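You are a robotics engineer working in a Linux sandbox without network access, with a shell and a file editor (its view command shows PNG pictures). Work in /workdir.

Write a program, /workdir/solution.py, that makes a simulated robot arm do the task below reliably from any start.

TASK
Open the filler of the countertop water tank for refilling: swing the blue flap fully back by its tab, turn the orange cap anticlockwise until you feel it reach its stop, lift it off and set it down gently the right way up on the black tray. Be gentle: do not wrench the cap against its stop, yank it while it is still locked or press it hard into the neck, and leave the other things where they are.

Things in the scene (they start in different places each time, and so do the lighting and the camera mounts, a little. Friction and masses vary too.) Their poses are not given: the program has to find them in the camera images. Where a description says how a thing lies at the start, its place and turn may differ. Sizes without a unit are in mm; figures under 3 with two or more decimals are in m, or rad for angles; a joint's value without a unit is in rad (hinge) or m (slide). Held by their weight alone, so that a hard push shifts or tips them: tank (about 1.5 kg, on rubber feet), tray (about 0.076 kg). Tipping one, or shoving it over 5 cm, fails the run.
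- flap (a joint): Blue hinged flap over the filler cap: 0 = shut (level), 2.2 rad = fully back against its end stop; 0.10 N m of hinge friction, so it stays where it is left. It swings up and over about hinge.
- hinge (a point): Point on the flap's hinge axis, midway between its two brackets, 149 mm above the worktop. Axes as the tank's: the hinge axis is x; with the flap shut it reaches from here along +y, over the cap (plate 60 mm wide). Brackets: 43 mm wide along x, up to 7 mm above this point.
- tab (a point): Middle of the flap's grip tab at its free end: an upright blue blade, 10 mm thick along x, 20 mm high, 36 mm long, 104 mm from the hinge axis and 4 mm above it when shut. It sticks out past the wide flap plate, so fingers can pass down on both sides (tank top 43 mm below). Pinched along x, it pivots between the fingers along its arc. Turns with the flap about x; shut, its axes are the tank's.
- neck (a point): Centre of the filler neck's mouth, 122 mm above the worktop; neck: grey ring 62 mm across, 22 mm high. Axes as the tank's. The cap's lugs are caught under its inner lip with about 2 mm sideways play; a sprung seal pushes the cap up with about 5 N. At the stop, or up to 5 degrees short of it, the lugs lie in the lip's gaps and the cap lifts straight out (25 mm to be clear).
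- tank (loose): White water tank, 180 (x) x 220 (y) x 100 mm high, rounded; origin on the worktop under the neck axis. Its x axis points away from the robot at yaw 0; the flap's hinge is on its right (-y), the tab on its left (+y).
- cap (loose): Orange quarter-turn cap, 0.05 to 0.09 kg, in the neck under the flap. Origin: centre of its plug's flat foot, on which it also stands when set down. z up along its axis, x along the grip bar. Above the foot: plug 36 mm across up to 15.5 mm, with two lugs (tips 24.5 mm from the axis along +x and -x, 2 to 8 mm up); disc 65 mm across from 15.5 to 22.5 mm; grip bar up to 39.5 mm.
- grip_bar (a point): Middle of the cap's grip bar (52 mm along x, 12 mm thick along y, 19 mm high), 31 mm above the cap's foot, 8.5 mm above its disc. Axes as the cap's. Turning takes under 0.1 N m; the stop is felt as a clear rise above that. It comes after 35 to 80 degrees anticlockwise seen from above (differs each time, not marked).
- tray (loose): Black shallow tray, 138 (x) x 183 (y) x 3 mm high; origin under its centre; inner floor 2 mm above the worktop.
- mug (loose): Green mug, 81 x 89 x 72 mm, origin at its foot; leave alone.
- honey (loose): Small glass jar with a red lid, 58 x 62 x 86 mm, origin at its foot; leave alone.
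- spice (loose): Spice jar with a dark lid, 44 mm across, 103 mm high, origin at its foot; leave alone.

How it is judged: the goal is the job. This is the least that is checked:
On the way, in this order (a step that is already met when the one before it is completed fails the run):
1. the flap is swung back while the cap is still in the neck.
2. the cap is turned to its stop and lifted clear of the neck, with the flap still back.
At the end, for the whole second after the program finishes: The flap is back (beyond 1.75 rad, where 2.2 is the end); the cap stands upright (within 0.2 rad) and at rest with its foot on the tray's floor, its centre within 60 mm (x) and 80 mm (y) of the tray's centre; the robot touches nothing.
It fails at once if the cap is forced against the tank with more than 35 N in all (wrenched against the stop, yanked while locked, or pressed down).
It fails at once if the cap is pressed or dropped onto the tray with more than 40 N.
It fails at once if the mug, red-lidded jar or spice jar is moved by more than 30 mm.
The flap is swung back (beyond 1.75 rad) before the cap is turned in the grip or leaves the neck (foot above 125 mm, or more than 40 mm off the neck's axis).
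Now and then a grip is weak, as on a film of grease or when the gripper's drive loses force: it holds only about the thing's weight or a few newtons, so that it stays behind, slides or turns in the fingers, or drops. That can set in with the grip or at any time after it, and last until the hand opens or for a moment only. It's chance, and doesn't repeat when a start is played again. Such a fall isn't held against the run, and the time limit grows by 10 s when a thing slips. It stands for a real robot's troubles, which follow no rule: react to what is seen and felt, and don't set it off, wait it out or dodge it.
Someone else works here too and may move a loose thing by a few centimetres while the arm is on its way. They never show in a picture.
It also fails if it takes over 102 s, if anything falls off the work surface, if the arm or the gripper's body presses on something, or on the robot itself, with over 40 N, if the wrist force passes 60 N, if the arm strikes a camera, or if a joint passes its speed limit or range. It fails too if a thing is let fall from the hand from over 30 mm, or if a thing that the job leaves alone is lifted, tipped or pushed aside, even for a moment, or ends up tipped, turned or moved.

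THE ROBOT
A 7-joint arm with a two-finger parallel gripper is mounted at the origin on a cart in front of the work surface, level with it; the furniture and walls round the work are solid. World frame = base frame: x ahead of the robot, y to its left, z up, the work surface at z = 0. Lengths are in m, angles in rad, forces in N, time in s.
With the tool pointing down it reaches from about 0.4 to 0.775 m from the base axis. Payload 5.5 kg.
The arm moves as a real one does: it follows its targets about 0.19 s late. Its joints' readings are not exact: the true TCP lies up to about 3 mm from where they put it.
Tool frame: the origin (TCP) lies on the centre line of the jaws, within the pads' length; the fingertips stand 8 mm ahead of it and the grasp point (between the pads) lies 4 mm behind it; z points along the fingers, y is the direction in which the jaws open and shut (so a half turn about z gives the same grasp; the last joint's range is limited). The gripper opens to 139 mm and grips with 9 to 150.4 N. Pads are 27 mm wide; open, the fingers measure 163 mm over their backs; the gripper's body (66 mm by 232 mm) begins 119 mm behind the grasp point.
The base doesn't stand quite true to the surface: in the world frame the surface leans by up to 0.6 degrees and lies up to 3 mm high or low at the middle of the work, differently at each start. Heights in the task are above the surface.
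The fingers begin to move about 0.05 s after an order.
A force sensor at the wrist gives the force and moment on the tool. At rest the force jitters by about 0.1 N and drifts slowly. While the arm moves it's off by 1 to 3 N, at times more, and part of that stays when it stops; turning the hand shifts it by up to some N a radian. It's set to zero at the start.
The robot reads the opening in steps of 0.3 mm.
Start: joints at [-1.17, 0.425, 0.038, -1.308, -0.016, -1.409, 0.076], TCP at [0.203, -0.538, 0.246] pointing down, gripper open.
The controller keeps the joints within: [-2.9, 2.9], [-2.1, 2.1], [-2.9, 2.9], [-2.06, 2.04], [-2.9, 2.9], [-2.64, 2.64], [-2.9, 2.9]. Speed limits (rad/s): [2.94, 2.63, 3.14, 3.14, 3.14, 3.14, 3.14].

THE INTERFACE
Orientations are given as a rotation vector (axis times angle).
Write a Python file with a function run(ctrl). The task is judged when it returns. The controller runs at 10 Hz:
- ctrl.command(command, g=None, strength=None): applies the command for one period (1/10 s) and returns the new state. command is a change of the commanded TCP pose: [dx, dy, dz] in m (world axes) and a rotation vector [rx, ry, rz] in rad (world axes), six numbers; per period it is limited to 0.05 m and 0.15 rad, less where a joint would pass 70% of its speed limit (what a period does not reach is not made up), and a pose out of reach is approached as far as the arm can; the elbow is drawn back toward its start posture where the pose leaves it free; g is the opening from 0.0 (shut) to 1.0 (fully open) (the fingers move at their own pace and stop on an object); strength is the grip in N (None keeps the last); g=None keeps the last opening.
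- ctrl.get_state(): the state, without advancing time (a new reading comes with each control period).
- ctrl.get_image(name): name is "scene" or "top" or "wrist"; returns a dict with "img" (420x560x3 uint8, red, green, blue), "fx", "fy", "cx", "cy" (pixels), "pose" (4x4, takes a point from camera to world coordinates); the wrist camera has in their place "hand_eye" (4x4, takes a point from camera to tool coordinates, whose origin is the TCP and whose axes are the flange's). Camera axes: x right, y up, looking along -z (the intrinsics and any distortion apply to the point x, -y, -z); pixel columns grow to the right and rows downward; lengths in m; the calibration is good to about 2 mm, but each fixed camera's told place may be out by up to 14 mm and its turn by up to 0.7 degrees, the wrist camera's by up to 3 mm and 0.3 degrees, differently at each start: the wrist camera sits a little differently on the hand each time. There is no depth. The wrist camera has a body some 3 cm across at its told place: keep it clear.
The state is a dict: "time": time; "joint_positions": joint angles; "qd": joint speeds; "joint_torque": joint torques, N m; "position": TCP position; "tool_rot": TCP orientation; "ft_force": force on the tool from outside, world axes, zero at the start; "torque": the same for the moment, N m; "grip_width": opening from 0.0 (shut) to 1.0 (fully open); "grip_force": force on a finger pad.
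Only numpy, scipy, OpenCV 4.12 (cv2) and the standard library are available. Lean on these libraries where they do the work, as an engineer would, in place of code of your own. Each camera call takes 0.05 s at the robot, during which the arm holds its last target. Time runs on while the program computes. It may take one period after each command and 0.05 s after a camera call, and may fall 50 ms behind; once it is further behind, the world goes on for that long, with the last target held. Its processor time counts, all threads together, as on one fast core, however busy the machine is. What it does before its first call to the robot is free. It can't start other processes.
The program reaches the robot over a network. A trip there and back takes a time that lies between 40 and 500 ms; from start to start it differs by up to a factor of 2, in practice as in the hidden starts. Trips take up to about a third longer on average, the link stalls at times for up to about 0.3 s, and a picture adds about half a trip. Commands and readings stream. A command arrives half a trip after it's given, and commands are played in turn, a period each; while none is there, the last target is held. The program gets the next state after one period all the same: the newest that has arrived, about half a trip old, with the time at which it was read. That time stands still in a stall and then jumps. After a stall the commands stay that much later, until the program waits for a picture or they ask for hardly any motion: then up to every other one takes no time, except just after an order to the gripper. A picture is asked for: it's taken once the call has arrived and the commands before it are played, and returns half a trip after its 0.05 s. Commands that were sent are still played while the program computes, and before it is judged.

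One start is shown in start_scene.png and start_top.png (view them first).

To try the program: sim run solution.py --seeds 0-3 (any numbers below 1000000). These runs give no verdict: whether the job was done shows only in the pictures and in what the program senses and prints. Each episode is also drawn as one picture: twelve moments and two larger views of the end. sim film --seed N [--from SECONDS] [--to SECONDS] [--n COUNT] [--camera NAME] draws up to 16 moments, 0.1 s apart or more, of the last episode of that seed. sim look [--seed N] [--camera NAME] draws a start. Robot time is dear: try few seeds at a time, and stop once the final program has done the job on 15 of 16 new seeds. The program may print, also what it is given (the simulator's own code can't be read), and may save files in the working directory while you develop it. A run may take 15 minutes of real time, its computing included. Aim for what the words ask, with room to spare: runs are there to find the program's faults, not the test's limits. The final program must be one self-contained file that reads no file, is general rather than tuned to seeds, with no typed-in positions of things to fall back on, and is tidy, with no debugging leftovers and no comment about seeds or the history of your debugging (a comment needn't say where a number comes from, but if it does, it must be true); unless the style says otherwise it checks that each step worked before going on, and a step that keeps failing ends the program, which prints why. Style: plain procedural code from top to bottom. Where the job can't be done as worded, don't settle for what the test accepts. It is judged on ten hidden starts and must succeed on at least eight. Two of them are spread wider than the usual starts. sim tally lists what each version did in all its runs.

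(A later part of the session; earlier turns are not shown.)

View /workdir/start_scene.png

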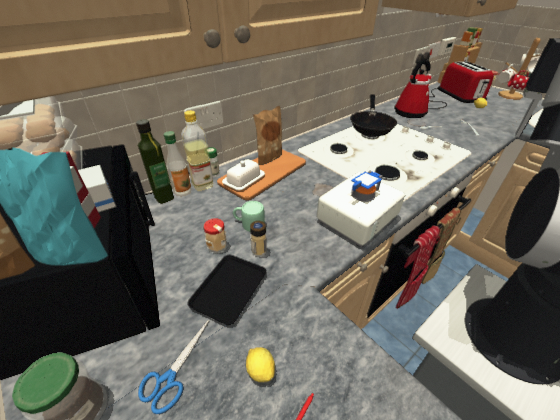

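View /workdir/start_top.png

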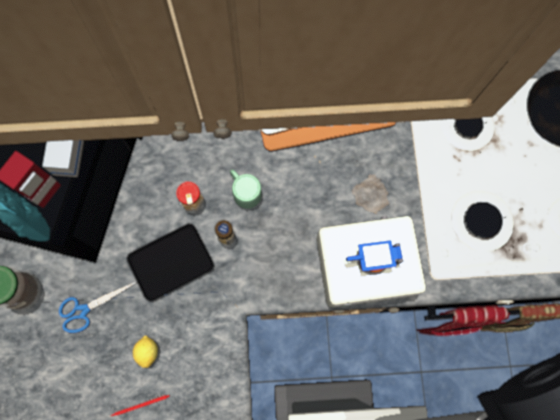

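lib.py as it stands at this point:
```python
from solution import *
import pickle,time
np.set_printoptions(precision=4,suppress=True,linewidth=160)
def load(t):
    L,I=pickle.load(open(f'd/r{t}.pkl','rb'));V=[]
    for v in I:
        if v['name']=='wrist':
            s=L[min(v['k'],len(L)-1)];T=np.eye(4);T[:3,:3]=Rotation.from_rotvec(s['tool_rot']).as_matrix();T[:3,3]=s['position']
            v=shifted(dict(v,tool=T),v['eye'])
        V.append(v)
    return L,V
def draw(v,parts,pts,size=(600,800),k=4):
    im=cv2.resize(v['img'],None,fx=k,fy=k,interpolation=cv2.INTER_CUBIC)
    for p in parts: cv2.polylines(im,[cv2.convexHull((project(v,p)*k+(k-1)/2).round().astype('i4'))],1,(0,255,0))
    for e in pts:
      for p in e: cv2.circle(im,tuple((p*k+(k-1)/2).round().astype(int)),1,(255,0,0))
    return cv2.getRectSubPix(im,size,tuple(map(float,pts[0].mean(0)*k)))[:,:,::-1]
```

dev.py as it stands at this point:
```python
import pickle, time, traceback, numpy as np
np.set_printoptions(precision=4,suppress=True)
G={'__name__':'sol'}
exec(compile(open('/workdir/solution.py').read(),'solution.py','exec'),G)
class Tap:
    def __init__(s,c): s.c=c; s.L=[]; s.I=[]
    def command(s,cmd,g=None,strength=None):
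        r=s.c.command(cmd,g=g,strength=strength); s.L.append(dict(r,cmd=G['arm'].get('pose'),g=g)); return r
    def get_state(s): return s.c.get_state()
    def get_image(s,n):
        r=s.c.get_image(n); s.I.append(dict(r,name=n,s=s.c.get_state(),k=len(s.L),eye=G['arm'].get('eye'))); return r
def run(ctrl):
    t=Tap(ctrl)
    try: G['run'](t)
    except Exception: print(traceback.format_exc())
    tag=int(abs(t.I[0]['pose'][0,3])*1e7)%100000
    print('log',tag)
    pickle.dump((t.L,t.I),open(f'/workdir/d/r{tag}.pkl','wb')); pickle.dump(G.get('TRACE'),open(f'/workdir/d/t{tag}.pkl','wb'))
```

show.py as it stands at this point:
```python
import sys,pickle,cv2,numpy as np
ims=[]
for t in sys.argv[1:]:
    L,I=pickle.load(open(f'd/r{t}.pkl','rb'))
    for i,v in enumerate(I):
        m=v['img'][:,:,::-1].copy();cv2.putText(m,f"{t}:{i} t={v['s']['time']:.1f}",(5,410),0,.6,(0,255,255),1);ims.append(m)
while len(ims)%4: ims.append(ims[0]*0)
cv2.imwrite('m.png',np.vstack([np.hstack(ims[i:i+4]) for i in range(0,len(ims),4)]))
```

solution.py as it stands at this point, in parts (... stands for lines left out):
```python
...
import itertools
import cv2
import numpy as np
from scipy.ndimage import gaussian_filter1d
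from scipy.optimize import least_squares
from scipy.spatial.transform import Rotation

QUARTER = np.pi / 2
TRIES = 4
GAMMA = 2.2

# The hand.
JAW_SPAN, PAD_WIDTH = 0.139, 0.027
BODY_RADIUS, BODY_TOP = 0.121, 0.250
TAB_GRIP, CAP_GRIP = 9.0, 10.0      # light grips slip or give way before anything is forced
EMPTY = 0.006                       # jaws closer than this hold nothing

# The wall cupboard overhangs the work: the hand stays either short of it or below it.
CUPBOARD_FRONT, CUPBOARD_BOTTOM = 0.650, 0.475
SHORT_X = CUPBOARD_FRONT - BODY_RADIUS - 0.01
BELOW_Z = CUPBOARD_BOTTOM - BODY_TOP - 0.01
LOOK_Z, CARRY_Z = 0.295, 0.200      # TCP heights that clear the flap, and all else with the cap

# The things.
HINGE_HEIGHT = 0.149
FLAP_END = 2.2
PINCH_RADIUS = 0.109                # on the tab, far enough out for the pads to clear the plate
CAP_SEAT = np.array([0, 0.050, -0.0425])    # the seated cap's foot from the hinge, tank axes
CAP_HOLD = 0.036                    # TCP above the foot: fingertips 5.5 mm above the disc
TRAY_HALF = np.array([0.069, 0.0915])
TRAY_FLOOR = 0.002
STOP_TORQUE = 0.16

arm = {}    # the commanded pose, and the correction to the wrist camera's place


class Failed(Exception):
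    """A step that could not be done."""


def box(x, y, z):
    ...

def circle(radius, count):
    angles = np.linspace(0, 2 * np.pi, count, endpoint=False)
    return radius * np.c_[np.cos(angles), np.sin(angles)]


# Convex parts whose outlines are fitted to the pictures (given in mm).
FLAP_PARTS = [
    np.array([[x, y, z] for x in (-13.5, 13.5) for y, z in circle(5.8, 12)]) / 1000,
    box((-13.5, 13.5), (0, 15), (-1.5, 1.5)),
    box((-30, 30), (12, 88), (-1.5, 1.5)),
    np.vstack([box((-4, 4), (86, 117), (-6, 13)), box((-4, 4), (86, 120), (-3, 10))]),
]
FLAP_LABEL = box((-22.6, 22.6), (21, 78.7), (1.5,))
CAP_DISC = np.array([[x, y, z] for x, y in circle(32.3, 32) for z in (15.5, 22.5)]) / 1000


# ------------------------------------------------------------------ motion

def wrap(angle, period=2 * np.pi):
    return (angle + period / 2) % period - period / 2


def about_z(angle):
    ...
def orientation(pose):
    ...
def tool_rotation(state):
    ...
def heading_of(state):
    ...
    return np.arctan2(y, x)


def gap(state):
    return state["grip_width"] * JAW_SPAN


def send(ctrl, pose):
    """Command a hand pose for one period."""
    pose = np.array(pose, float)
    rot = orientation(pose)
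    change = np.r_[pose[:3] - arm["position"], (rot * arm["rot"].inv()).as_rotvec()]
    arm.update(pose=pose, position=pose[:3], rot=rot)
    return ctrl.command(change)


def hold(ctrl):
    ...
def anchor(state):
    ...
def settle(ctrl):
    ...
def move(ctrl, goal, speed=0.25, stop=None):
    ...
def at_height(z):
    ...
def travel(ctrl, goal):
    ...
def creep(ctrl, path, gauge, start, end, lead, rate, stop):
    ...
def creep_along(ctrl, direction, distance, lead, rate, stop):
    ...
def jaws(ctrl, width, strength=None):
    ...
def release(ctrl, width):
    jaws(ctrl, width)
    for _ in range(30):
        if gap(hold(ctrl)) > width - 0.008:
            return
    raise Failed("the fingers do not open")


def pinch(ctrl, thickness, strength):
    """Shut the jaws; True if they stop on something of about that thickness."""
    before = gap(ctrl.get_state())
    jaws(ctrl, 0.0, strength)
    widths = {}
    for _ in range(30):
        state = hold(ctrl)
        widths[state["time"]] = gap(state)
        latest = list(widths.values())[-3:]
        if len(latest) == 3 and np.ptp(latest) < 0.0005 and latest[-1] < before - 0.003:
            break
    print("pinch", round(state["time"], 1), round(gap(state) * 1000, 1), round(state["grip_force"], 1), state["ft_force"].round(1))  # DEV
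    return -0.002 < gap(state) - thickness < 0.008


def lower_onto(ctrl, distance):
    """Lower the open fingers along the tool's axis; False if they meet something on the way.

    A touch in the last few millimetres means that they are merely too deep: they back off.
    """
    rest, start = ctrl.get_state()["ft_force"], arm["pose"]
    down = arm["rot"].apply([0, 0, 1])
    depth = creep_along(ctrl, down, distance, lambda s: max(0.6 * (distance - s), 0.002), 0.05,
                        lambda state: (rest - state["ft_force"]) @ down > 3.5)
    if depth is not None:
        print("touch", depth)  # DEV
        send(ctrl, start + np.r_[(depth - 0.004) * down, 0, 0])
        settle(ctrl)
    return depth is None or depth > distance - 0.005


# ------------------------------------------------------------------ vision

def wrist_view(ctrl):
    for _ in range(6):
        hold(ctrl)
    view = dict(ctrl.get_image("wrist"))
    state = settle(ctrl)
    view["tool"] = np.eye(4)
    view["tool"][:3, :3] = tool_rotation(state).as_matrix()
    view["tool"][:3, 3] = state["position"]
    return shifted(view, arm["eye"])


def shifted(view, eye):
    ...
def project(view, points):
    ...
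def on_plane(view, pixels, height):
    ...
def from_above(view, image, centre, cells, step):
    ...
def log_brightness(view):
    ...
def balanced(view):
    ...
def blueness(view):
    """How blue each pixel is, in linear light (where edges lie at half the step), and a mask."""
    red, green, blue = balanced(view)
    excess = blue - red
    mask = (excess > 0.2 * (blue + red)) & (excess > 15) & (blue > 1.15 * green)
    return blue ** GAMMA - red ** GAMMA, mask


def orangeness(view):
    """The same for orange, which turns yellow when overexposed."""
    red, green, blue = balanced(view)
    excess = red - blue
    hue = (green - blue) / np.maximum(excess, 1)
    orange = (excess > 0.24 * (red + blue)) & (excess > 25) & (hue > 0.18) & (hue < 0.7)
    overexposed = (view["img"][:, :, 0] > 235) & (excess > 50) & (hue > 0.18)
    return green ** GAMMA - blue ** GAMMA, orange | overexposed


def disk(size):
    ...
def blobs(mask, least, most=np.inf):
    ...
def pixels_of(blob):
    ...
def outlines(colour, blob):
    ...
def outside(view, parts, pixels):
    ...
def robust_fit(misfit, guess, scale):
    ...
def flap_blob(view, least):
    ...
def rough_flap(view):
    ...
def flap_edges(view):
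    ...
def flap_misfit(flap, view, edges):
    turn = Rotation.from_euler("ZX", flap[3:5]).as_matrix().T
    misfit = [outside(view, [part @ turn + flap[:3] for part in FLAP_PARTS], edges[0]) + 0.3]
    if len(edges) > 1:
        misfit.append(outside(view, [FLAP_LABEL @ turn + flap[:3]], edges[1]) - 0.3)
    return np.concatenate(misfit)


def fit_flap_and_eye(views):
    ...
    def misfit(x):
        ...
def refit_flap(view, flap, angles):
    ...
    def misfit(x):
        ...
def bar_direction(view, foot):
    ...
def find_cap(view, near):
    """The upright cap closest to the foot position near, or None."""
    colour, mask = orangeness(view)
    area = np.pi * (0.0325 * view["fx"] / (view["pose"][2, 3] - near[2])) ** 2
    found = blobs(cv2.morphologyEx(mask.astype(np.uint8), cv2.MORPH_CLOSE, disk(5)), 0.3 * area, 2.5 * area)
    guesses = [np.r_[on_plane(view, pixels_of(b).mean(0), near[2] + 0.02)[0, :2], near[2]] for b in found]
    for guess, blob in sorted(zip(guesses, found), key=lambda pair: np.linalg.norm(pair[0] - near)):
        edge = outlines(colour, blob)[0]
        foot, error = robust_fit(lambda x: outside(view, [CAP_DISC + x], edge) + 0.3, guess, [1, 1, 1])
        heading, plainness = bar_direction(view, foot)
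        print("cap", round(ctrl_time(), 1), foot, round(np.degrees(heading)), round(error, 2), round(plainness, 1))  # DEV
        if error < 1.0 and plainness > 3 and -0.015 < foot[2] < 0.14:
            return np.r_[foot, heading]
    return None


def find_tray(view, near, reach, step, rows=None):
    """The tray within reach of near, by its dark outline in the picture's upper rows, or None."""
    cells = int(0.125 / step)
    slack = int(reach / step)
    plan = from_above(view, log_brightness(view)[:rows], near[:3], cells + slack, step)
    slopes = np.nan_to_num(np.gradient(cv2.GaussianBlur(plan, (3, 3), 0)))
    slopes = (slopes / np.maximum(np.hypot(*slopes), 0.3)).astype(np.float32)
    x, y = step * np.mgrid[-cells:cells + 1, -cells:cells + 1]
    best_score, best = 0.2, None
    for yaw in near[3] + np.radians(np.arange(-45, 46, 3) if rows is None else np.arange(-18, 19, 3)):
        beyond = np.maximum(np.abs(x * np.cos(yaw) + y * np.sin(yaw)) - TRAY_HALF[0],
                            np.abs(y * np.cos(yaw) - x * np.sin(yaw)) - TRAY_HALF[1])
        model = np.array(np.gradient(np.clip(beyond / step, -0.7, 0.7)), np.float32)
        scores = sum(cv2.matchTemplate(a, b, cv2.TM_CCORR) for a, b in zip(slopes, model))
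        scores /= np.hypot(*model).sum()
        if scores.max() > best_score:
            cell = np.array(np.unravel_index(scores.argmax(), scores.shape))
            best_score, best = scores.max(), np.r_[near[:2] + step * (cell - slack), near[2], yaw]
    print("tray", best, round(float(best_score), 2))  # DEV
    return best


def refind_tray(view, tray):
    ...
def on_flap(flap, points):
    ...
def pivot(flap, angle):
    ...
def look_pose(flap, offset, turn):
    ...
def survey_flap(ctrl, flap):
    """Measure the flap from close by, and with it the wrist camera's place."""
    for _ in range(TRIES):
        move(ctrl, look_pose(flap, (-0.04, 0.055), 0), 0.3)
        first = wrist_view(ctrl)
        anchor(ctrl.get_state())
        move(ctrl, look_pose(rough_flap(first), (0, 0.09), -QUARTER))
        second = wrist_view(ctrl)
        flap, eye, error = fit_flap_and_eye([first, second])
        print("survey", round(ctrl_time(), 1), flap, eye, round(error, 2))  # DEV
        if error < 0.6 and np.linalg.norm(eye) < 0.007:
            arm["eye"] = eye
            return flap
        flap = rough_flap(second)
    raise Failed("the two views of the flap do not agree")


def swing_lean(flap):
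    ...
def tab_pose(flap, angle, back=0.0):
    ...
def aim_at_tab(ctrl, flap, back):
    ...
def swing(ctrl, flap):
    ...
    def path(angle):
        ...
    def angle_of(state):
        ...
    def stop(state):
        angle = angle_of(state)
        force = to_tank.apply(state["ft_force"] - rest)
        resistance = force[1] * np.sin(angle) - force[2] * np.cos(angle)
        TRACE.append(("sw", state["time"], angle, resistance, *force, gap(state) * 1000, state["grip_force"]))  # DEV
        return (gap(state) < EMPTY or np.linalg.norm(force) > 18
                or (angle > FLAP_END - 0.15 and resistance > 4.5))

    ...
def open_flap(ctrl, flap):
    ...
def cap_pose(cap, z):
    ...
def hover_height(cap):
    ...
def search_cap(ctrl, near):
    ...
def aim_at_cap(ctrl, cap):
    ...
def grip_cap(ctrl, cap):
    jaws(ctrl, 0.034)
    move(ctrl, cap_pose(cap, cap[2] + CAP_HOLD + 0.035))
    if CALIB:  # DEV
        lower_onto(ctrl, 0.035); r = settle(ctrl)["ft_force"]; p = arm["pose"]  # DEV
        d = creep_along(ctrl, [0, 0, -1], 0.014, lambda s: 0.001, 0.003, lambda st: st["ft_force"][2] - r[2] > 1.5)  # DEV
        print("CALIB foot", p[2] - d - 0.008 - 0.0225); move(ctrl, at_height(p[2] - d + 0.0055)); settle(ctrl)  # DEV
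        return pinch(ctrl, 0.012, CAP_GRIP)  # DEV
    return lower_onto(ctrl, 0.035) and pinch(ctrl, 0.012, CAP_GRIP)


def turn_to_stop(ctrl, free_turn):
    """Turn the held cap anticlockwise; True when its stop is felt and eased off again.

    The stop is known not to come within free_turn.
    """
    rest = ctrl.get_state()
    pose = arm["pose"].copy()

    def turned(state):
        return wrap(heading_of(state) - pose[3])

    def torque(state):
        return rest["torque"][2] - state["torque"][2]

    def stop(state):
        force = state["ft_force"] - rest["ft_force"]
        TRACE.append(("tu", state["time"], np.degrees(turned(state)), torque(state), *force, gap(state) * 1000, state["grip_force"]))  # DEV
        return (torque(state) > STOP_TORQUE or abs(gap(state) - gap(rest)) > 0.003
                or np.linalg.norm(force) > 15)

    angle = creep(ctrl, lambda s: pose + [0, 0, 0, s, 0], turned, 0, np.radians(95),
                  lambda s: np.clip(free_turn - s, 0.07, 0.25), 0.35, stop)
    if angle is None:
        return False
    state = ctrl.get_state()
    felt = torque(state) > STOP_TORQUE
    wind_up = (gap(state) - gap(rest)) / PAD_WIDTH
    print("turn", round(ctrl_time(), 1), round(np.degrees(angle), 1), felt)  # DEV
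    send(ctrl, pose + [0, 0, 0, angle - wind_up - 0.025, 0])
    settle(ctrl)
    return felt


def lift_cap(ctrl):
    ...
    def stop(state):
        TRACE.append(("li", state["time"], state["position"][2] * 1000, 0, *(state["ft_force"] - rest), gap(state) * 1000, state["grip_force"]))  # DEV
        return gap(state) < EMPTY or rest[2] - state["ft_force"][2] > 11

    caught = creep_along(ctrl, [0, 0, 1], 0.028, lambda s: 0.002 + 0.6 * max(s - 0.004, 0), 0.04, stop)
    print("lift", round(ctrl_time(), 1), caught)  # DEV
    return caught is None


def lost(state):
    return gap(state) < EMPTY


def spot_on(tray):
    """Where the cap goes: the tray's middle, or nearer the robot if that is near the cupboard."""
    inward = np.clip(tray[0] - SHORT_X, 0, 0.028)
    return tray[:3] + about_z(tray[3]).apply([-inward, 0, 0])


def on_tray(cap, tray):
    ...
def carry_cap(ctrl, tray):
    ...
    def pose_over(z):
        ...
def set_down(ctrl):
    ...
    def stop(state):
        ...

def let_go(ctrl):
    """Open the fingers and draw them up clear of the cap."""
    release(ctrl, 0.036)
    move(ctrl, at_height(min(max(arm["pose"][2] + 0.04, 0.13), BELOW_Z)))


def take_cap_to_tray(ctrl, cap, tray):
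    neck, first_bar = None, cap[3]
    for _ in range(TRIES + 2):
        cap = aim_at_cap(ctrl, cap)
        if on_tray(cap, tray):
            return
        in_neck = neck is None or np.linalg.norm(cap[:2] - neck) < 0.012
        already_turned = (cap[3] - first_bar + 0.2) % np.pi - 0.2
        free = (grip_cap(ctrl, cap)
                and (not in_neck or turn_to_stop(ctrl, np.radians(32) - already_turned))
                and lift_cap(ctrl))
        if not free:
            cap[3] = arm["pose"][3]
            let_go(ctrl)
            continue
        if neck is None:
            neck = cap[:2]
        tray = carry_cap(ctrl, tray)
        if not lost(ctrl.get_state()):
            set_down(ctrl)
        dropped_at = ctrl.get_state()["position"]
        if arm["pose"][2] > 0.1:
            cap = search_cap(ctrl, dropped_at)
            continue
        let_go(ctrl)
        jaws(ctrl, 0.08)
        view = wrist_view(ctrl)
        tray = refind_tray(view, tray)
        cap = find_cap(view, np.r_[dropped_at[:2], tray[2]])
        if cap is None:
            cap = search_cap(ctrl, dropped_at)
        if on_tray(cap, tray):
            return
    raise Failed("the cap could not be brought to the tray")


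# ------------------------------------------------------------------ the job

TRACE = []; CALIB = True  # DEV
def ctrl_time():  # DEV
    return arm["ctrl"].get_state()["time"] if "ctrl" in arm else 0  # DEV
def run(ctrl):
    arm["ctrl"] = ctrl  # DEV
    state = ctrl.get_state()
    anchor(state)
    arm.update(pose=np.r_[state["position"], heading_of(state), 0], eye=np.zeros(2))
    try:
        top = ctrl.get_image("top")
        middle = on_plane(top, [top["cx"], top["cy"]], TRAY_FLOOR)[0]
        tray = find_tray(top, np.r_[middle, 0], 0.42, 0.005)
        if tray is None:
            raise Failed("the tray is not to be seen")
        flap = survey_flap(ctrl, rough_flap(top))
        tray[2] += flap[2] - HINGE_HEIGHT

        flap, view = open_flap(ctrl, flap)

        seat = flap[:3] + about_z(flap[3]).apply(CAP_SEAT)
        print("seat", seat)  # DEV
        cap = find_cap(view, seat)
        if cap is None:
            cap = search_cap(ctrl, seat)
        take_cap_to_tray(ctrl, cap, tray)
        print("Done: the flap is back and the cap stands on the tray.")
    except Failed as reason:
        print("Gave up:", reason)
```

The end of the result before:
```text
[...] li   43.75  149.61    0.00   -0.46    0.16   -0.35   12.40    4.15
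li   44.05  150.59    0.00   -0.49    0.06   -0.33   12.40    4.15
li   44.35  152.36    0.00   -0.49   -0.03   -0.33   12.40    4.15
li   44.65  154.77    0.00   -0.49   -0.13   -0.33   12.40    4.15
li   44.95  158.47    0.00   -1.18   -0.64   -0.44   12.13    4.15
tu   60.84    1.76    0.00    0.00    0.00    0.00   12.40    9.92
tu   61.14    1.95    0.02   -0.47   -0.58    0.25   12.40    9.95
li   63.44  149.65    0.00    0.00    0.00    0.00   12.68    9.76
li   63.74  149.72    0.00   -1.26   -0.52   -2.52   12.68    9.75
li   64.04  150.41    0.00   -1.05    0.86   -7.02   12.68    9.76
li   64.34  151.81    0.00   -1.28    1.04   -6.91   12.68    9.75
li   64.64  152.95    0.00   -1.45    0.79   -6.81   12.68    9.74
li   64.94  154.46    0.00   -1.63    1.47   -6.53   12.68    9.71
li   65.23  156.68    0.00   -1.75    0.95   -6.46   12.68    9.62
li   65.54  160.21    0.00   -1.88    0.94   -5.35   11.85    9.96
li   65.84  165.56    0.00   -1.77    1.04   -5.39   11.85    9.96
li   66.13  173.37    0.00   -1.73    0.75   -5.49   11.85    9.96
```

```bash
cd /workdir; python3 - <<'E'
s=open('solution.py').read()
s=s.replace("GAMMA = 2.2\n","").replace("blue ** GAMMA - red ** GAMMA, mask","excess, mask").replace("green ** GAMMA - blue ** GAMMA, orange","excess, orange")
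s=s.replace("How blue each pixel is, in linear light (where edges lie at half the step), and a mask.","How blue each pixel is, and the mask of the blue ones.")
open('solution.py','w').write(s)
E
cat > t10.py <<'E'
from lib import *
tags={59690:.1138,49533:.1077,83567:.1105,69806:.1110,76769:.1115}
D=[];x0=[]
for t,z in tags.items():
    V=load(t)[1];idx=[1,2,3,5 if t==49533 else 4];V=[V[i] for i in idx]
    f,eye,e=fit_flap_and_eye(V[:2]);D.append((V,[flap_edges(v) for v in V],z));x0+=[*f,*eye]
def parts(g):
    return [np.array([[x, y, z] for x in (-g[12], g[12]) for y, z in circle(g[0], 12)]) / 1000,
    box((-g[12], g[12]), (0, 15), (g[1], g[2])),
    box((-g[13], g[13]), (g[3], g[4]), (g[1], g[2])),
    np.vstack([box((-g[10], g[10]), (86, g[11]-3), (-6, g[5])),box((-g[10], g[10]), (86, g[11]), (-3, g[5]-3))])],box((-g[6], g[6]), (g[7], g[8]), (g[2],))
g0=np.array([5.8,-1.5,1.5,12,88,13,22.6,21,78.7,.5,4,120,13.5,30])
def res(x):
    g=x[35:];P,lab=parts(g);r=[]
    for k,(V,E,z) in enumerate(D):
      p=x[7*k:7*k+7];r.append(np.full(25,(p[2]-z-.0384)/.002))
      for i,(v,e) in enumerate(zip(V,E)):
        v=shifted(v,p[5:]);f=np.r_[p[:4],p[4] if i<3 else 2.2]
        r.append(outside(v,[on_flap(f,q) for q in P],e[0])+g[9])
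        if len(e)>1:r.append(outside(v,[on_flap(f,lab)],e[1])-g[9])
    return np.concatenate(r+[np.full(25,a/10) for a in (g-g0)])
x=np.r_[x0,g0]
for k in range(2):x,e=robust_fit(res,x,[1,1,1,10,30,1,1]*5+[1000]*14)
print(x[:35].reshape(5,7),x[35:].round(2),e)
import pickle
for t in tags:
    T=np.array([r[1:] for r in pickle.load(open(f'd/t{t}.pkl','rb')) if r[0]=='tu']);S=np.array([r[1:] for r in pickle.load(open(f'd/t{t}.pkl','rb')) if r[0]=='sw'])
    print(t,'turn |F|max',abs(T[:,3:6]).max(0).round(1),'med torque',np.median(T[:,2]).round(2),'swing',abs(S[:,3:6]).max(0).round(1),np.median(S[:,2]).round(1),S[-4:,1:3].round(2).tolist())
E
python3 t10.py
```

```text
[[ 0.5482  0.0463  0.1515 -0.2481  0.1089 -0.0003  0.0008]
 [ 0.527  -0.1014  0.1455 -0.1288  0.2281 -0.0025 -0.0007]
 [ 0.5419  0.0407  0.1494  0.1741  0.0476  0.0008  0.0005]
 [ 0.5312 -0.0597  0.1508  0.1689  0.2442 -0.0008 -0.0015]
 [ 0.5341 -0.0769  0.1496 -0.2069  0.0787  0.0014  0.0029]] [  5.67  -0.15   2.47  12.08  87.53  14.2   22.09  21.6   77.81   0.75   4.33 118.17  13.51  29.72] 0.24726766090904684
59690 turn |F|max [3.5 2.6 6.9] med torque 0.05 swing [ 2.9  7.8 15.7] 1.7 [[2.24, 2.78], [2.25, 3.03], [2.26, 3.23], [2.27, 3.74]]
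49533 turn |F|max [ 4.4  2.8 12.2] med torque 0.11 swing [4.3 4.7 9.8] 2.2 [[2.25, 2.62], [2.26, 2.65], [2.27, 2.77], [2.27, 2.55]]
83567 turn |F|max [2.2 1.6 1.8] med torque 0.08 swing [4.1 3.3 9.5] 2.2 [[2.22, 1.44], [2.23, 1.59], [2.23, 1.27], [2.24, 5.01]]
69806 turn |F|max [3.8 2.2 6.9] med torque 0.06 swing [ 4.8  5.7 10.1] 2.1 [[2.25, 1.71], [2.26, 1.81], [2.27, 1.83], [2.28, 1.54]]
76769 turn |F|max [4.1 2.6 7.6] med torque 0.07 swing [2.  5.4 9.8] 1.9 [[2.25, 1.97], [2.26, 2.23], [2.26, 1.87], [2.27, 1.98]]
```

```bash
cd /workdir; python3 - <<'E'
s=open('solution.py').read()
def rep(a,b,n=1):
    global s
    assert s.count(a)>=1,a
    s=s.replace(a,b)
a=s.index('FLAP_PARTS = [');b=s.index('\n\n# ------')
s=s[:a]+'''FLAP_PARTS = [
    np.array([[x, y, z] for x in (-13.5, 13.5) for y, z in circle(5.7, 12)]) / 1000,
    box((-13.5, 13.5), (0, 15), (-0.2, 2.5)),
    box((-29.7, 29.7), (12, 87.5), (-0.2, 2.5)),
    np.vstack([box((-4.3, 4.3), (86, 115), (-6, 14)), box((-4.3, 4.3), (86, 118), (-3, 11))]),
]
FLAP_LABEL = box((-22.1, 22.1), (21.6, 77.8), (2.5,))
FLAP_BLEED = 0.75                   # pixels by which the white around it eats into the blue
CAP_DISC = np.array([[x, y, z] for x, y in circle(31.9, 32) for z in (15.5, 22.5)]) / 1000
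'''+s[b:]
rep("edges[0]) + 0.3]","edges[0]) + FLAP_BLEED]");rep("edges[1]) - 0.3)","edges[1]) - FLAP_BLEED)")
rep("[CAP_DISC + x], edge) + 0.3,","[CAP_DISC + x], edge),")
rep("0.050, -0.0425]","0.050, -0.0385]")
rep("LOOK_Z, CARRY_Z = 0.295, 0.200 ","LOOK_Z, CARRY_Z = 0.295, 0.190 ")
rep('''arm = {}    # the commanded pose, and the correction to the wrist camera's place''','''arm = {}        # the commanded pose
measured = {}   # corrections found on the way: the wrist camera's place, the worktop's height''')
rep('arm["eye"] = eye','measured.update(eye=eye, worktop=flap[2] - HINGE_HEIGHT)')
rep('shifted(view, arm["eye"])','shifted(view, measured["eye"])')
rep('''heading_of(state), 0], eye=np.zeros(2))''','''heading_of(state), 0])
    measured.update(eye=np.zeros(2), worktop=0.0)''')
rep("tray[2] += flap[2] - HINGE_HEIGHT",'tray[2] += measured["worktop"]')
rep('''    state = settle(ctrl)
    view["tool"] = np.eye(4)''','''    state = settle(ctrl)
    anchor(state)
    view["tool"] = np.eye(4)''')
rep("        anchor(ctrl.get_state())\n","")
rep('''def wrist_view(ctrl):
''','''def wrist_view(ctrl):
    """A wrist picture with its pose, taken once the hand has come to rest."""
''')
# cap fit
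rep('''        heading, plainness = bar_direction(view, foot)
''','''        if -0.02 < foot[2] < 0.04:      # glare spoils the size down here, but the level is known
            foot = on_plane(view, project(view, foot[None] + [0, 0, 0.02]), measured["worktop"] + 0.021)[0]
            foot[2] -= 0.02
        heading, plainness = bar_direction(view, foot)
''')
rep("-0.015 < foot[2] < 0.14","-0.02 < foot[2] < 0.14")
# pinch
a=s.index('def pinch');b=s.index('def lower_onto')
s=s[:a]+'''def pinch(ctrl, thickness, strength):
    """Shut the jaws, afresh if the grip feels weak; True if they hold something that thick."""
    before = gap(ctrl.get_state())
    for attempt in range(2):
        if attempt:
            release(ctrl, before)
        jaws(ctrl, 0.0, strength)
        widths = {}
        for _ in range(30):
            state = hold(ctrl)
            widths[state["time"]] = gap(state)
            latest = list(widths.values())[-3:]
            if len(latest) == 3 and np.ptp(latest) < 0.0005 and latest[-1] < before - 0.009:
                break
        print("pinch", round(state["time"], 1), round(gap(state) * 1000, 1), round(state["grip_force"], 1), state["ft_force"].round(1))  # DEV
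        if lost(state) or state["grip_force"] > 0.7 * strength:
            break
    return -0.002 < gap(state) - thickness < 0.008


'''+s[b:]
rep('''def lost(state):
    return gap(state) < EMPTY


''','')
rep('''def send(ctrl, pose):''','''def lost(state):
    return gap(state) < EMPTY


def send(ctrl, pose):''')
rep("(gap(state) < EMPTY or np","(lost(state) or np");rep("return gap(state) < EMPTY or rest","return lost(state) or rest")
# tray
a=s.index('def find_tray');b=s.index('# ---',a)
s=s[:a]+'''def find_tray(view, brightness, near, reach, swivel, step):
    """The tray within reach and swivel (degrees) of near, by its dark outline, or None."""
    cells, slack = int(0.125 / step), int(reach / step)
    plan = from_above(view, brightness, near[:3], cells + slack, step)
    slopes = np.nan_to_num(np.gradient(cv2.GaussianBlur(plan, (3, 3), 0)))
    slopes = (slopes / np.maximum(np.hypot(*slopes), 0.4)).astype(np.float32)
    x, y = step * np.mgrid[-cells:cells + 1, -cells:cells + 1]
    best_score, best = 0.2, None
    for yaw in near[3] + np.radians(np.arange(-swivel, swivel + 1, 3)):
        beyond = np.maximum(np.abs(x * np.cos(yaw) + y * np.sin(yaw)) - TRAY_HALF[0],
                            np.abs(y * np.cos(yaw) - x * np.sin(yaw)) - TRAY_HALF[1])
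        model = np.array(np.gradient(np.clip(beyond / step, -0.7, 0.7)), np.float32)
        scores = sum(cv2.matchTemplate(a, b, cv2.TM_CCORR) for a, b in zip(slopes, model))
        scores /= np.hypot(*model).sum()
        if scores.max() > best_score:
            cell = np.array(np.unravel_index(scores.argmax(), scores.shape))
            best_score, best = scores.max(), np.r_[near[:2] + step * (cell - slack), near[2], yaw]
    print("tray", best, round(float(best_score), 2))  # DEV
    return best


def refind_tray(view, tray):
    """The tray in the part of a wrist view that the hand and the cap leave free."""
    brightness = log_brightness(view)
    brightness[290:] = np.nan
    brightness[175:, 200:350] = np.nan
    found = find_tray(view, brightness, tray, 0.09, 24, 0.003)
    if found is None:
        raise Failed("the wrist camera does not see the tray")
    return found


'''+s[b:]
rep("find_tray(top, np.r_[middle, 0], 0.42, 0.005)","find_tray(top, log_brightness(top), np.r_[middle, 0], 0.42, 60, 0.005)")
a=s.index('    if CALIB:');b=s.index('    return lower_onto(ctrl, 0.035) and')
s=s[:a]+s[b:]
rep("TRACE = []; CALIB = True","TRACE = []")
# turn
rep('''    """Turn the held cap anticlockwise; True when its stop is felt and eased off again.

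    The stop is known not to come within free_turn.
    """
    rest = ctrl.get_state()
''','''    """Turn the held cap anticlockwise to its stop, which does not come within free_turn.

    False if the grip gives way or the cap binds first.
    """
    move(ctrl, at_height(arm["pose"][2] - 0.001))   # take the seal's push off the lugs
    for _ in range(4):
        hold(ctrl)
    rest = settle(ctrl)
''')
rep('''    if angle is None:
        return False
    state''','''    if angle is None:
        return True     # it spins freely, so it is not locked
    state''')
rep("send(ctrl, pose + [0, 0, 0, angle - wind_up - 0.025, 0])","move(ctrl, pose + [0, 0, 0, angle - wind_up - 0.025, 0])")
a=s.index('def take_cap_to_tray');b=s.index('        tray = carry_cap')
s=s[:a]+'''def take_cap_to_tray(ctrl, cap, tray):
    """Grip, unlock, lift, carry and set down; after any slip, start again from a fresh look."""
    seat, first_bar = None, cap[3]
    for _ in range(TRIES + 2):
        cap = aim_at_cap(ctrl, cap)
        if on_tray(cap, tray):
            return
        if seat is None:
            seat = cap[:3].copy()
        in_neck = np.linalg.norm(cap[:3] - seat) < 0.009
        already_turned = (cap[3] - first_bar + 0.2) % np.pi - 0.2
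        free = (grip_cap(ctrl, cap)
                and (not in_neck or turn_to_stop(ctrl, np.radians(32) - already_turned))
                and lift_cap(ctrl))
        if not free:
            if cap[2] > 0.08 and not lost(ctrl.get_state()):
                seat = None     # still caught, wherever the tank now stands
            cap[3] = arm["pose"][3]
            let_go(ctrl)
            continue
'''+s[b:]
open('solution.py','w').write(s)
d=open('dev.py').read()
d=d.replace("G['arm'].get('eye')","G['measured'].get('eye')")
d=d.replace("        r=s.c.command(cmd,","""        p=G['arm'].get('pose')
        if DROP and s.L and abs(p[2]-G['CARRY_Z'])<1e-3 and s.L[-1]['grip_width']<.1 and s.n<0:
            s.y0=s.y0 if s.y0 is not None else p[1]
            if p[1]-s.y0>DROP[int(abs(s.I[0]['pose'][1,3])*1e6)%len(DROP)]: s.n=0; g=0.13; print('INJECT drop',p)
        elif 0<=s.n<3:
            s.n+=1
            if s.n==2: g=0.
        r=s.c.command(cmd,""").replace("s.I=[]","s.I=[]; s.n=-1; s.y0=None").replace("class Tap","DROP=eval(open('/workdir/drop.txt').read())\nclass Tap")
open('dev.py','w').write(d)
E
echo "[]" > drop.txt
python3 - <<'E'
from lib import *
import solution as S
S.measured.update(worktop=0)
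for t,z in {59690:.1138,49533:.1077,83567:.1105,69806:.1110,76769:.1115}.items():
    V=load(t)[1];f,eye,e=fit_flap_and_eye(V[1:3]);k=6 if t==49533 else 5
    print(t,z,f,eye,e);find_cap(shifted(V[k],eye),np.r_[V[k]['tool'][:2,3],.1])
    top=V[0];tr=find_tray(top,log_brightness(top),np.r_[on_plane(top,[top['cx'],top['cy']],.002)[0],0],.42,60,.005)
    for v in V[-3:]: refind_tray(v,tr)
    find_cap(V[-1],tr[:3])
E
```

```text
59690 0.1138 [ 0.5484  0.0466  0.1505 -0.2483  0.1285] [-0.0002  0.0006] 0.1892506735988106
cap 0 [0.562  0.0944 0.1114] 38 0.62 29.7
tray [0.4558 0.3074 0.002  0.1047] 0.79
tray [0.4648 0.3074 0.002  0.1571] 0.33
tray [0.4648 0.3044 0.002  0.1047] 0.5
tray [0.4648 0.3044 0.002  0.1571] 0.42
cap 0 [0.4643 0.3082 0.001 ] 90 0.5 42.0
49533 0.1077 [ 0.527  -0.1013  0.1451 -0.13    0.2419] [-0.0024 -0.0006] 0.21185920184839802
cap 0 [ 0.5335 -0.0526  0.1074] 38 0.62 22.5
tray [ 0.5545  0.3559  0.002  -0.0524] 0.76
tray [0.5545 0.3589 0.002  0.    ] 0.52
tray [ 0.5575  0.3559  0.002  -0.0524] 0.42
tray [0.5575 0.3589 0.002  0.    ] 0.43
cap 0 [0.5292 0.358  0.001 ] 90 0.48 49.0
83567 0.1105 [0.5419 0.0406 0.1503 0.1714 0.0473] [0.0009 0.0005] 0.18192039103611535
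cap 0 [0.5329 0.0887 0.1128] 69 0.61 38.2
tray [0.5148 0.3931 0.002  0.    ] 0.81
tray [0.5178 0.4111 0.002  0.    ] 0.3
tray [0.5178 0.4111 0.002  0.    ] 0.52
tray [ 0.5208  0.4111  0.002  -0.0524] 0.47
cap 0 [0.5182 0.4115 0.001 ] 92 0.5 39.2
69806 0.111 [ 0.531  -0.0599  0.1509  0.1664  0.2397] [-0.0008 -0.0014] 0.21287762200933003
cap 0 [ 0.5226 -0.0117  0.112 ] 92 0.59 35.2
tray [ 0.5651  0.2858  0.002  -0.1047] 0.82
tray [ 0.5321  0.2708  0.002  -0.1047] 0.36
tray [ 0.5321  0.2708  0.002  -0.1047] 0.44
tray [ 0.5321  0.2738  0.002  -0.1047] 0.37
cap 0 [0.519  0.2725 0.001 ] 90 0.51 17.4
76769 0.1115 [ 0.5343 -0.0768  0.1494 -0.2091  0.0905] [0.0016 0.0028] 0.18616599341962115
cap 0 [ 0.5439 -0.0292  0.1112] 68 0.57 20.1
tray [0.5365 0.3117 0.002  0.0524] 0.69
tray [0.5335 0.3057 0.002  0.0524] 0.45
tray [0.5335 0.3057 0.002  0.0524] 0.44
tray [0.5335 0.3057 0.002  0.0524] 0.42
cap 0 [0.5188 0.3052 0.001 ] 90 0.52 16.8
```

```bash
cd /workdir; sed -i 's/best_score, best = 0.2, None/best_score, best = 0.15, None/' solution.py; echo "[0.03,0.17,0.25,0.32]" > drop.txt; sim run dev.py --seeds 11-14 | tee out.txt; cat > last.py <<'E'
import sys,pickle,cv2,numpy as np
rows=[]
for t in sys.argv[2:]:
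    L,I=pickle.load(open(f'd/r{t}.pkl','rb'));a=int(sys.argv[1]);r=[]
    for v in I[a:a+4] if a>0 else I[-4:]:
        m=v['img'][:,:,::-1].copy();cv2.putText(m,f"{t} t={v['s']['time']:.1f}",(5,410),0,.6,(0,255,255),1);r.append(m)
    while len(r)<4:r.append(r[0]*0)
    rows.append(np.hstack(r)[np.r_[0:320,390:420]])
cv2.imwrite('m.png',np.vstack(rows))
E
python3 last.py 6 $(awk '/log [0-9]/{print $2}' out.txt)
```

View /workdir/m.png

```text
seed 11: ran (68.3 s)
  peaks (forces smoothed over 0.04 s; joint_speed as a share of its limit): {'wrist_N': 22.15, 'joint_speed': 0.49}
  printed:
    tray [0.4951 0.3242 0.002  0.1571] 0.8
    survey 5.8 [ 0.5446 -0.0622  0.1474 -0.2824  0.1422] [ 0.0024 -0.0014] 0.18
    hover 7.6 [ 0.5447 -0.0624  0.1474 -0.2844  0.1289] 0.27 0.0015 0.15
    pinch 11.4 11.9 8.9 [ 2.9 -0.4  0.9]
    swing 17.1 None 0.012126171593366984
    after 19.9 [ 0.5444 -0.0615  0.1474 -0.2757  2.2132] 0.36
    seat [ 0.5581 -0.0134  0.1089]
    cap 19.9 [ 0.5579 -0.015   0.1083] 33 0.41 125.9
    cap 24.2 [ 0.5599 -0.0146  0.1081] 33 0.57 93.6
    pinch 27.9 11.9 10.0 [-0.1  0.2  2.7]
    turn 35.2 72.6 True
    lift 38.5 None
    INJECT drop [0.5446 0.0655 0.19   1.0174 0.    ]
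    cap 44.8 [0.5553 0.0689 0.1018] 20 0.33 72.9
    cap 48.7 [0.5572 0.069  0.098 ] 20 0.53 118.3
    pinch 52.4 11.9 10.0 [1.7 0.9 4. ]
    lift 55.1 None
    tray [0.5131 0.3272 0.0004 0.1571] 0.36
    tray [0.5131 0.3272 0.0004 0.1571] 0.49
    set 64.5 0.026566417210154493
    tray [0.5131 0.3272 0.0004 0.1571] 0.4
    cap 66.9 [ 0.5128  0.3278 -0.0006] 90 0.5 106.2
    Done: the flap is back and the cap stands on the tray.
    log 57847
seed 12: ran (87.07 s, 0.05 s of it while the program computed)
  peaks (forces smoothed over 0.04 s; joint_speed as a share of its limit): {'wrist_N': 22.86, 'joint_speed': 0.54}
  printed:
    tray [0.5842 0.4256 0.002  0.1571] 0.83
    survey 5.9 [ 0.5259 -0.0315  0.153  -0.1891  0.2538] [-0.0009  0.0012] 0.2
    hover 7.6 [ 0.5255 -0.0317  0.153  -0.1881  0.2526] 0.17 0.0006 0.05
    pinch 11.4 10.2 9.0 [ 5.1 -0.4 -0.1]
    swing 17.2 None 0.010197007930785871
    after 19.9 [ 0.5258 -0.0321  0.153  -0.2034  2.1902] 0.37
    seat [0.5359 0.0169 0.1145]
    cap 19.9 [0.5355 0.0156 0.1163] 38 0.38 81.7
    cap 24.0 [0.5372 0.0165 0.1149] 38 0.49 141.4
    pinch 27.7 11.9 10.0 [-1.   0.4  2.2]
    turn 36.3 73.1 True
    lift 40.2 None
    INJECT drop [0.5388 0.051  0.19   1.6101 0.    ]
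    cap 46.7 [0.5379 0.0365 0.1302] 90 0.32 70.3
    cap 48.9 [0.5383 0.0357 0.128 ] 90 0.56 35.3
    pinch 52.5 11.9 10.0 [-3.6  0.9 12.6]
    lift 52.9 -0.0002963550239171997
    cap 54.9 [0.538  0.0359 0.128 ] 90 0.57 39.9
    pinch 58.8 11.9 10.0 [-0.5  0.2  0.4]
    lift 74.2 None
    tray [0.5812 0.4136 0.006  0.1571] 0.47
    tray [0.5812 0.4166 0.006  0.1571] 0.41
    set 83.5 0.02524334786948603
    tray [0.5812 0.4166 0.006  0.1571] 0.42
    cap 85.7 [0.5533 0.41   0.005 ] 90 0.49 27.9
    Done: the flap is back and the cap stands on the tray.
    log 56452
seed 13: stopped at 51.96 s: the arm or the gripper's body pressed on something with over 40 N (gripper body/arm wrist3 on wall_left_c1) (51.96 s)
  peaks (forces smoothed over 0.04 s; joint_speed as a share of its limit): {'wrist_N': 38.06, 'joint_speed': 0.61}; upsets: ['tray was moved 32 mm at 46.0 s']
  printed:
    tray [0.541  0.4267 0.002  0.3142] 0.76
    survey 6.2 [ 0.5459 -0.014   0.1518 -0.1432  0.2692] [-0.001  -0.0019] 0.27
    hover 8.1 [ 0.5459 -0.014   0.1518 -0.1439  0.2595] 0.29 0.0011 0.11
    pinch 12.4 11.0 9.0 [3.8 0.3 0.5]
    swing 18.6 None 0.011299387166546505
    after 21.5 [ 0.5461 -0.0145  0.1518 -0.1351  2.173 ] 0.28
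    seat [0.5529 0.035  0.1133]
    cap 21.5 [0.5525 0.0338 0.1143] 36 0.35 59.2
    cap 26.0 [0.5538 0.0349 0.1132] 36 0.58 31.7
    pinch 30.3 11.9 10.0 [-0.6 -1.8  1.1]
    turn 39.4 78.1 True
    lift 43.5 None
    INJECT drop [ 0.5263  0.3486  0.19   -0.9153  0.    ]
    cap 49.1 [0.5546 0.2094 0.0038] 0 0.48 0.0
    cap 49.1 [ 0.2804  0.504  -0.0427] 141 1.02 9.8
    cap 51.0 [ 0.281   0.4893 -0.0439] 126 0.66 2.2
seed 14: ran (35.62 s, 0.05 s of it while the program computed)
  peaks (forces smoothed over 0.04 s; joint_speed as a share of its limit): {'wrist_N': 1.64, 'joint_speed': 0.42}
  printed:
    tray [ 0.4878  0.2704  0.002  -0.1047] 0.81
    survey 6.1 [ 0.5078 -0.0393  0.1508  0.2183  0.0153] [ 0.0008 -0.0002] 0.24
    hover 7.9 [ 0.5047 -0.0304  0.1508  0.1797 -0.3175] 4.6 0.0364 0.0
    after 10.3 [ 0.508  -0.0398  0.1508  0.1963 -0.1984] 0.98
    hover 12.2 [ 0.507  -0.0395  0.1508  0.2163  0.0171] 0.23 0.0237 0.0
    hover 13.7 [ 0.5067 -0.0389  0.1508  0.1751 -0.3329] 4.31 0.0381 0.0
    after 16.3 [ 0.5078 -0.0404  0.1508  0.1923 -0.2016] 1.13
    hover 18.2 [ 0.507  -0.0395  0.1508  0.2157  0.0144] 0.27 0.0238 0.0
    hover 19.6 [ 0.5068 -0.0398  0.1508  0.2076 -0.0201] 5.03 0.0038 0.0
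    after 22.3 [ 0.5078 -0.0404  0.1508  0.1935 -0.2005] 1.16
    hover 24.2 [ 0.507  -0.0395  0.1508  0.2162  0.0143] 0.25 0.0237 0.0
    hover 25.6 [ 0.5067 -0.0391  0.1508  0.1718 -0.3289] 4.95 0.0375 0.0
    after 28.2 [ 0.5078 -0.0404  0.1508  0.1937 -0.1988] 1.09
    hover 30.2 [ 0.507  -0.0394  0.1508  0.2159  0.0134] 0.25 0.0234 0.0
    hover 31.6 [ 0.5051 -0.031   0.1508  0.1744 -0.3211] 4.34 0.0366 0.0
    after 34.2 [ 0.5079 -0.0405  0.1508  0.1942 -0.1983] 1.04
    Gave up: the flap could not be swung back
    log 67708
seed 11 drawn, picture: /workdir/pics/film_19_11.png
seed 12 drawn, picture: /workdir/pics/film_19_12.png
seed 13 drawn, picture: /workdir/pics/film_19_13.png
seed 14 drawn, picture: /workdir/pics/film_19_14.png
4 run
```

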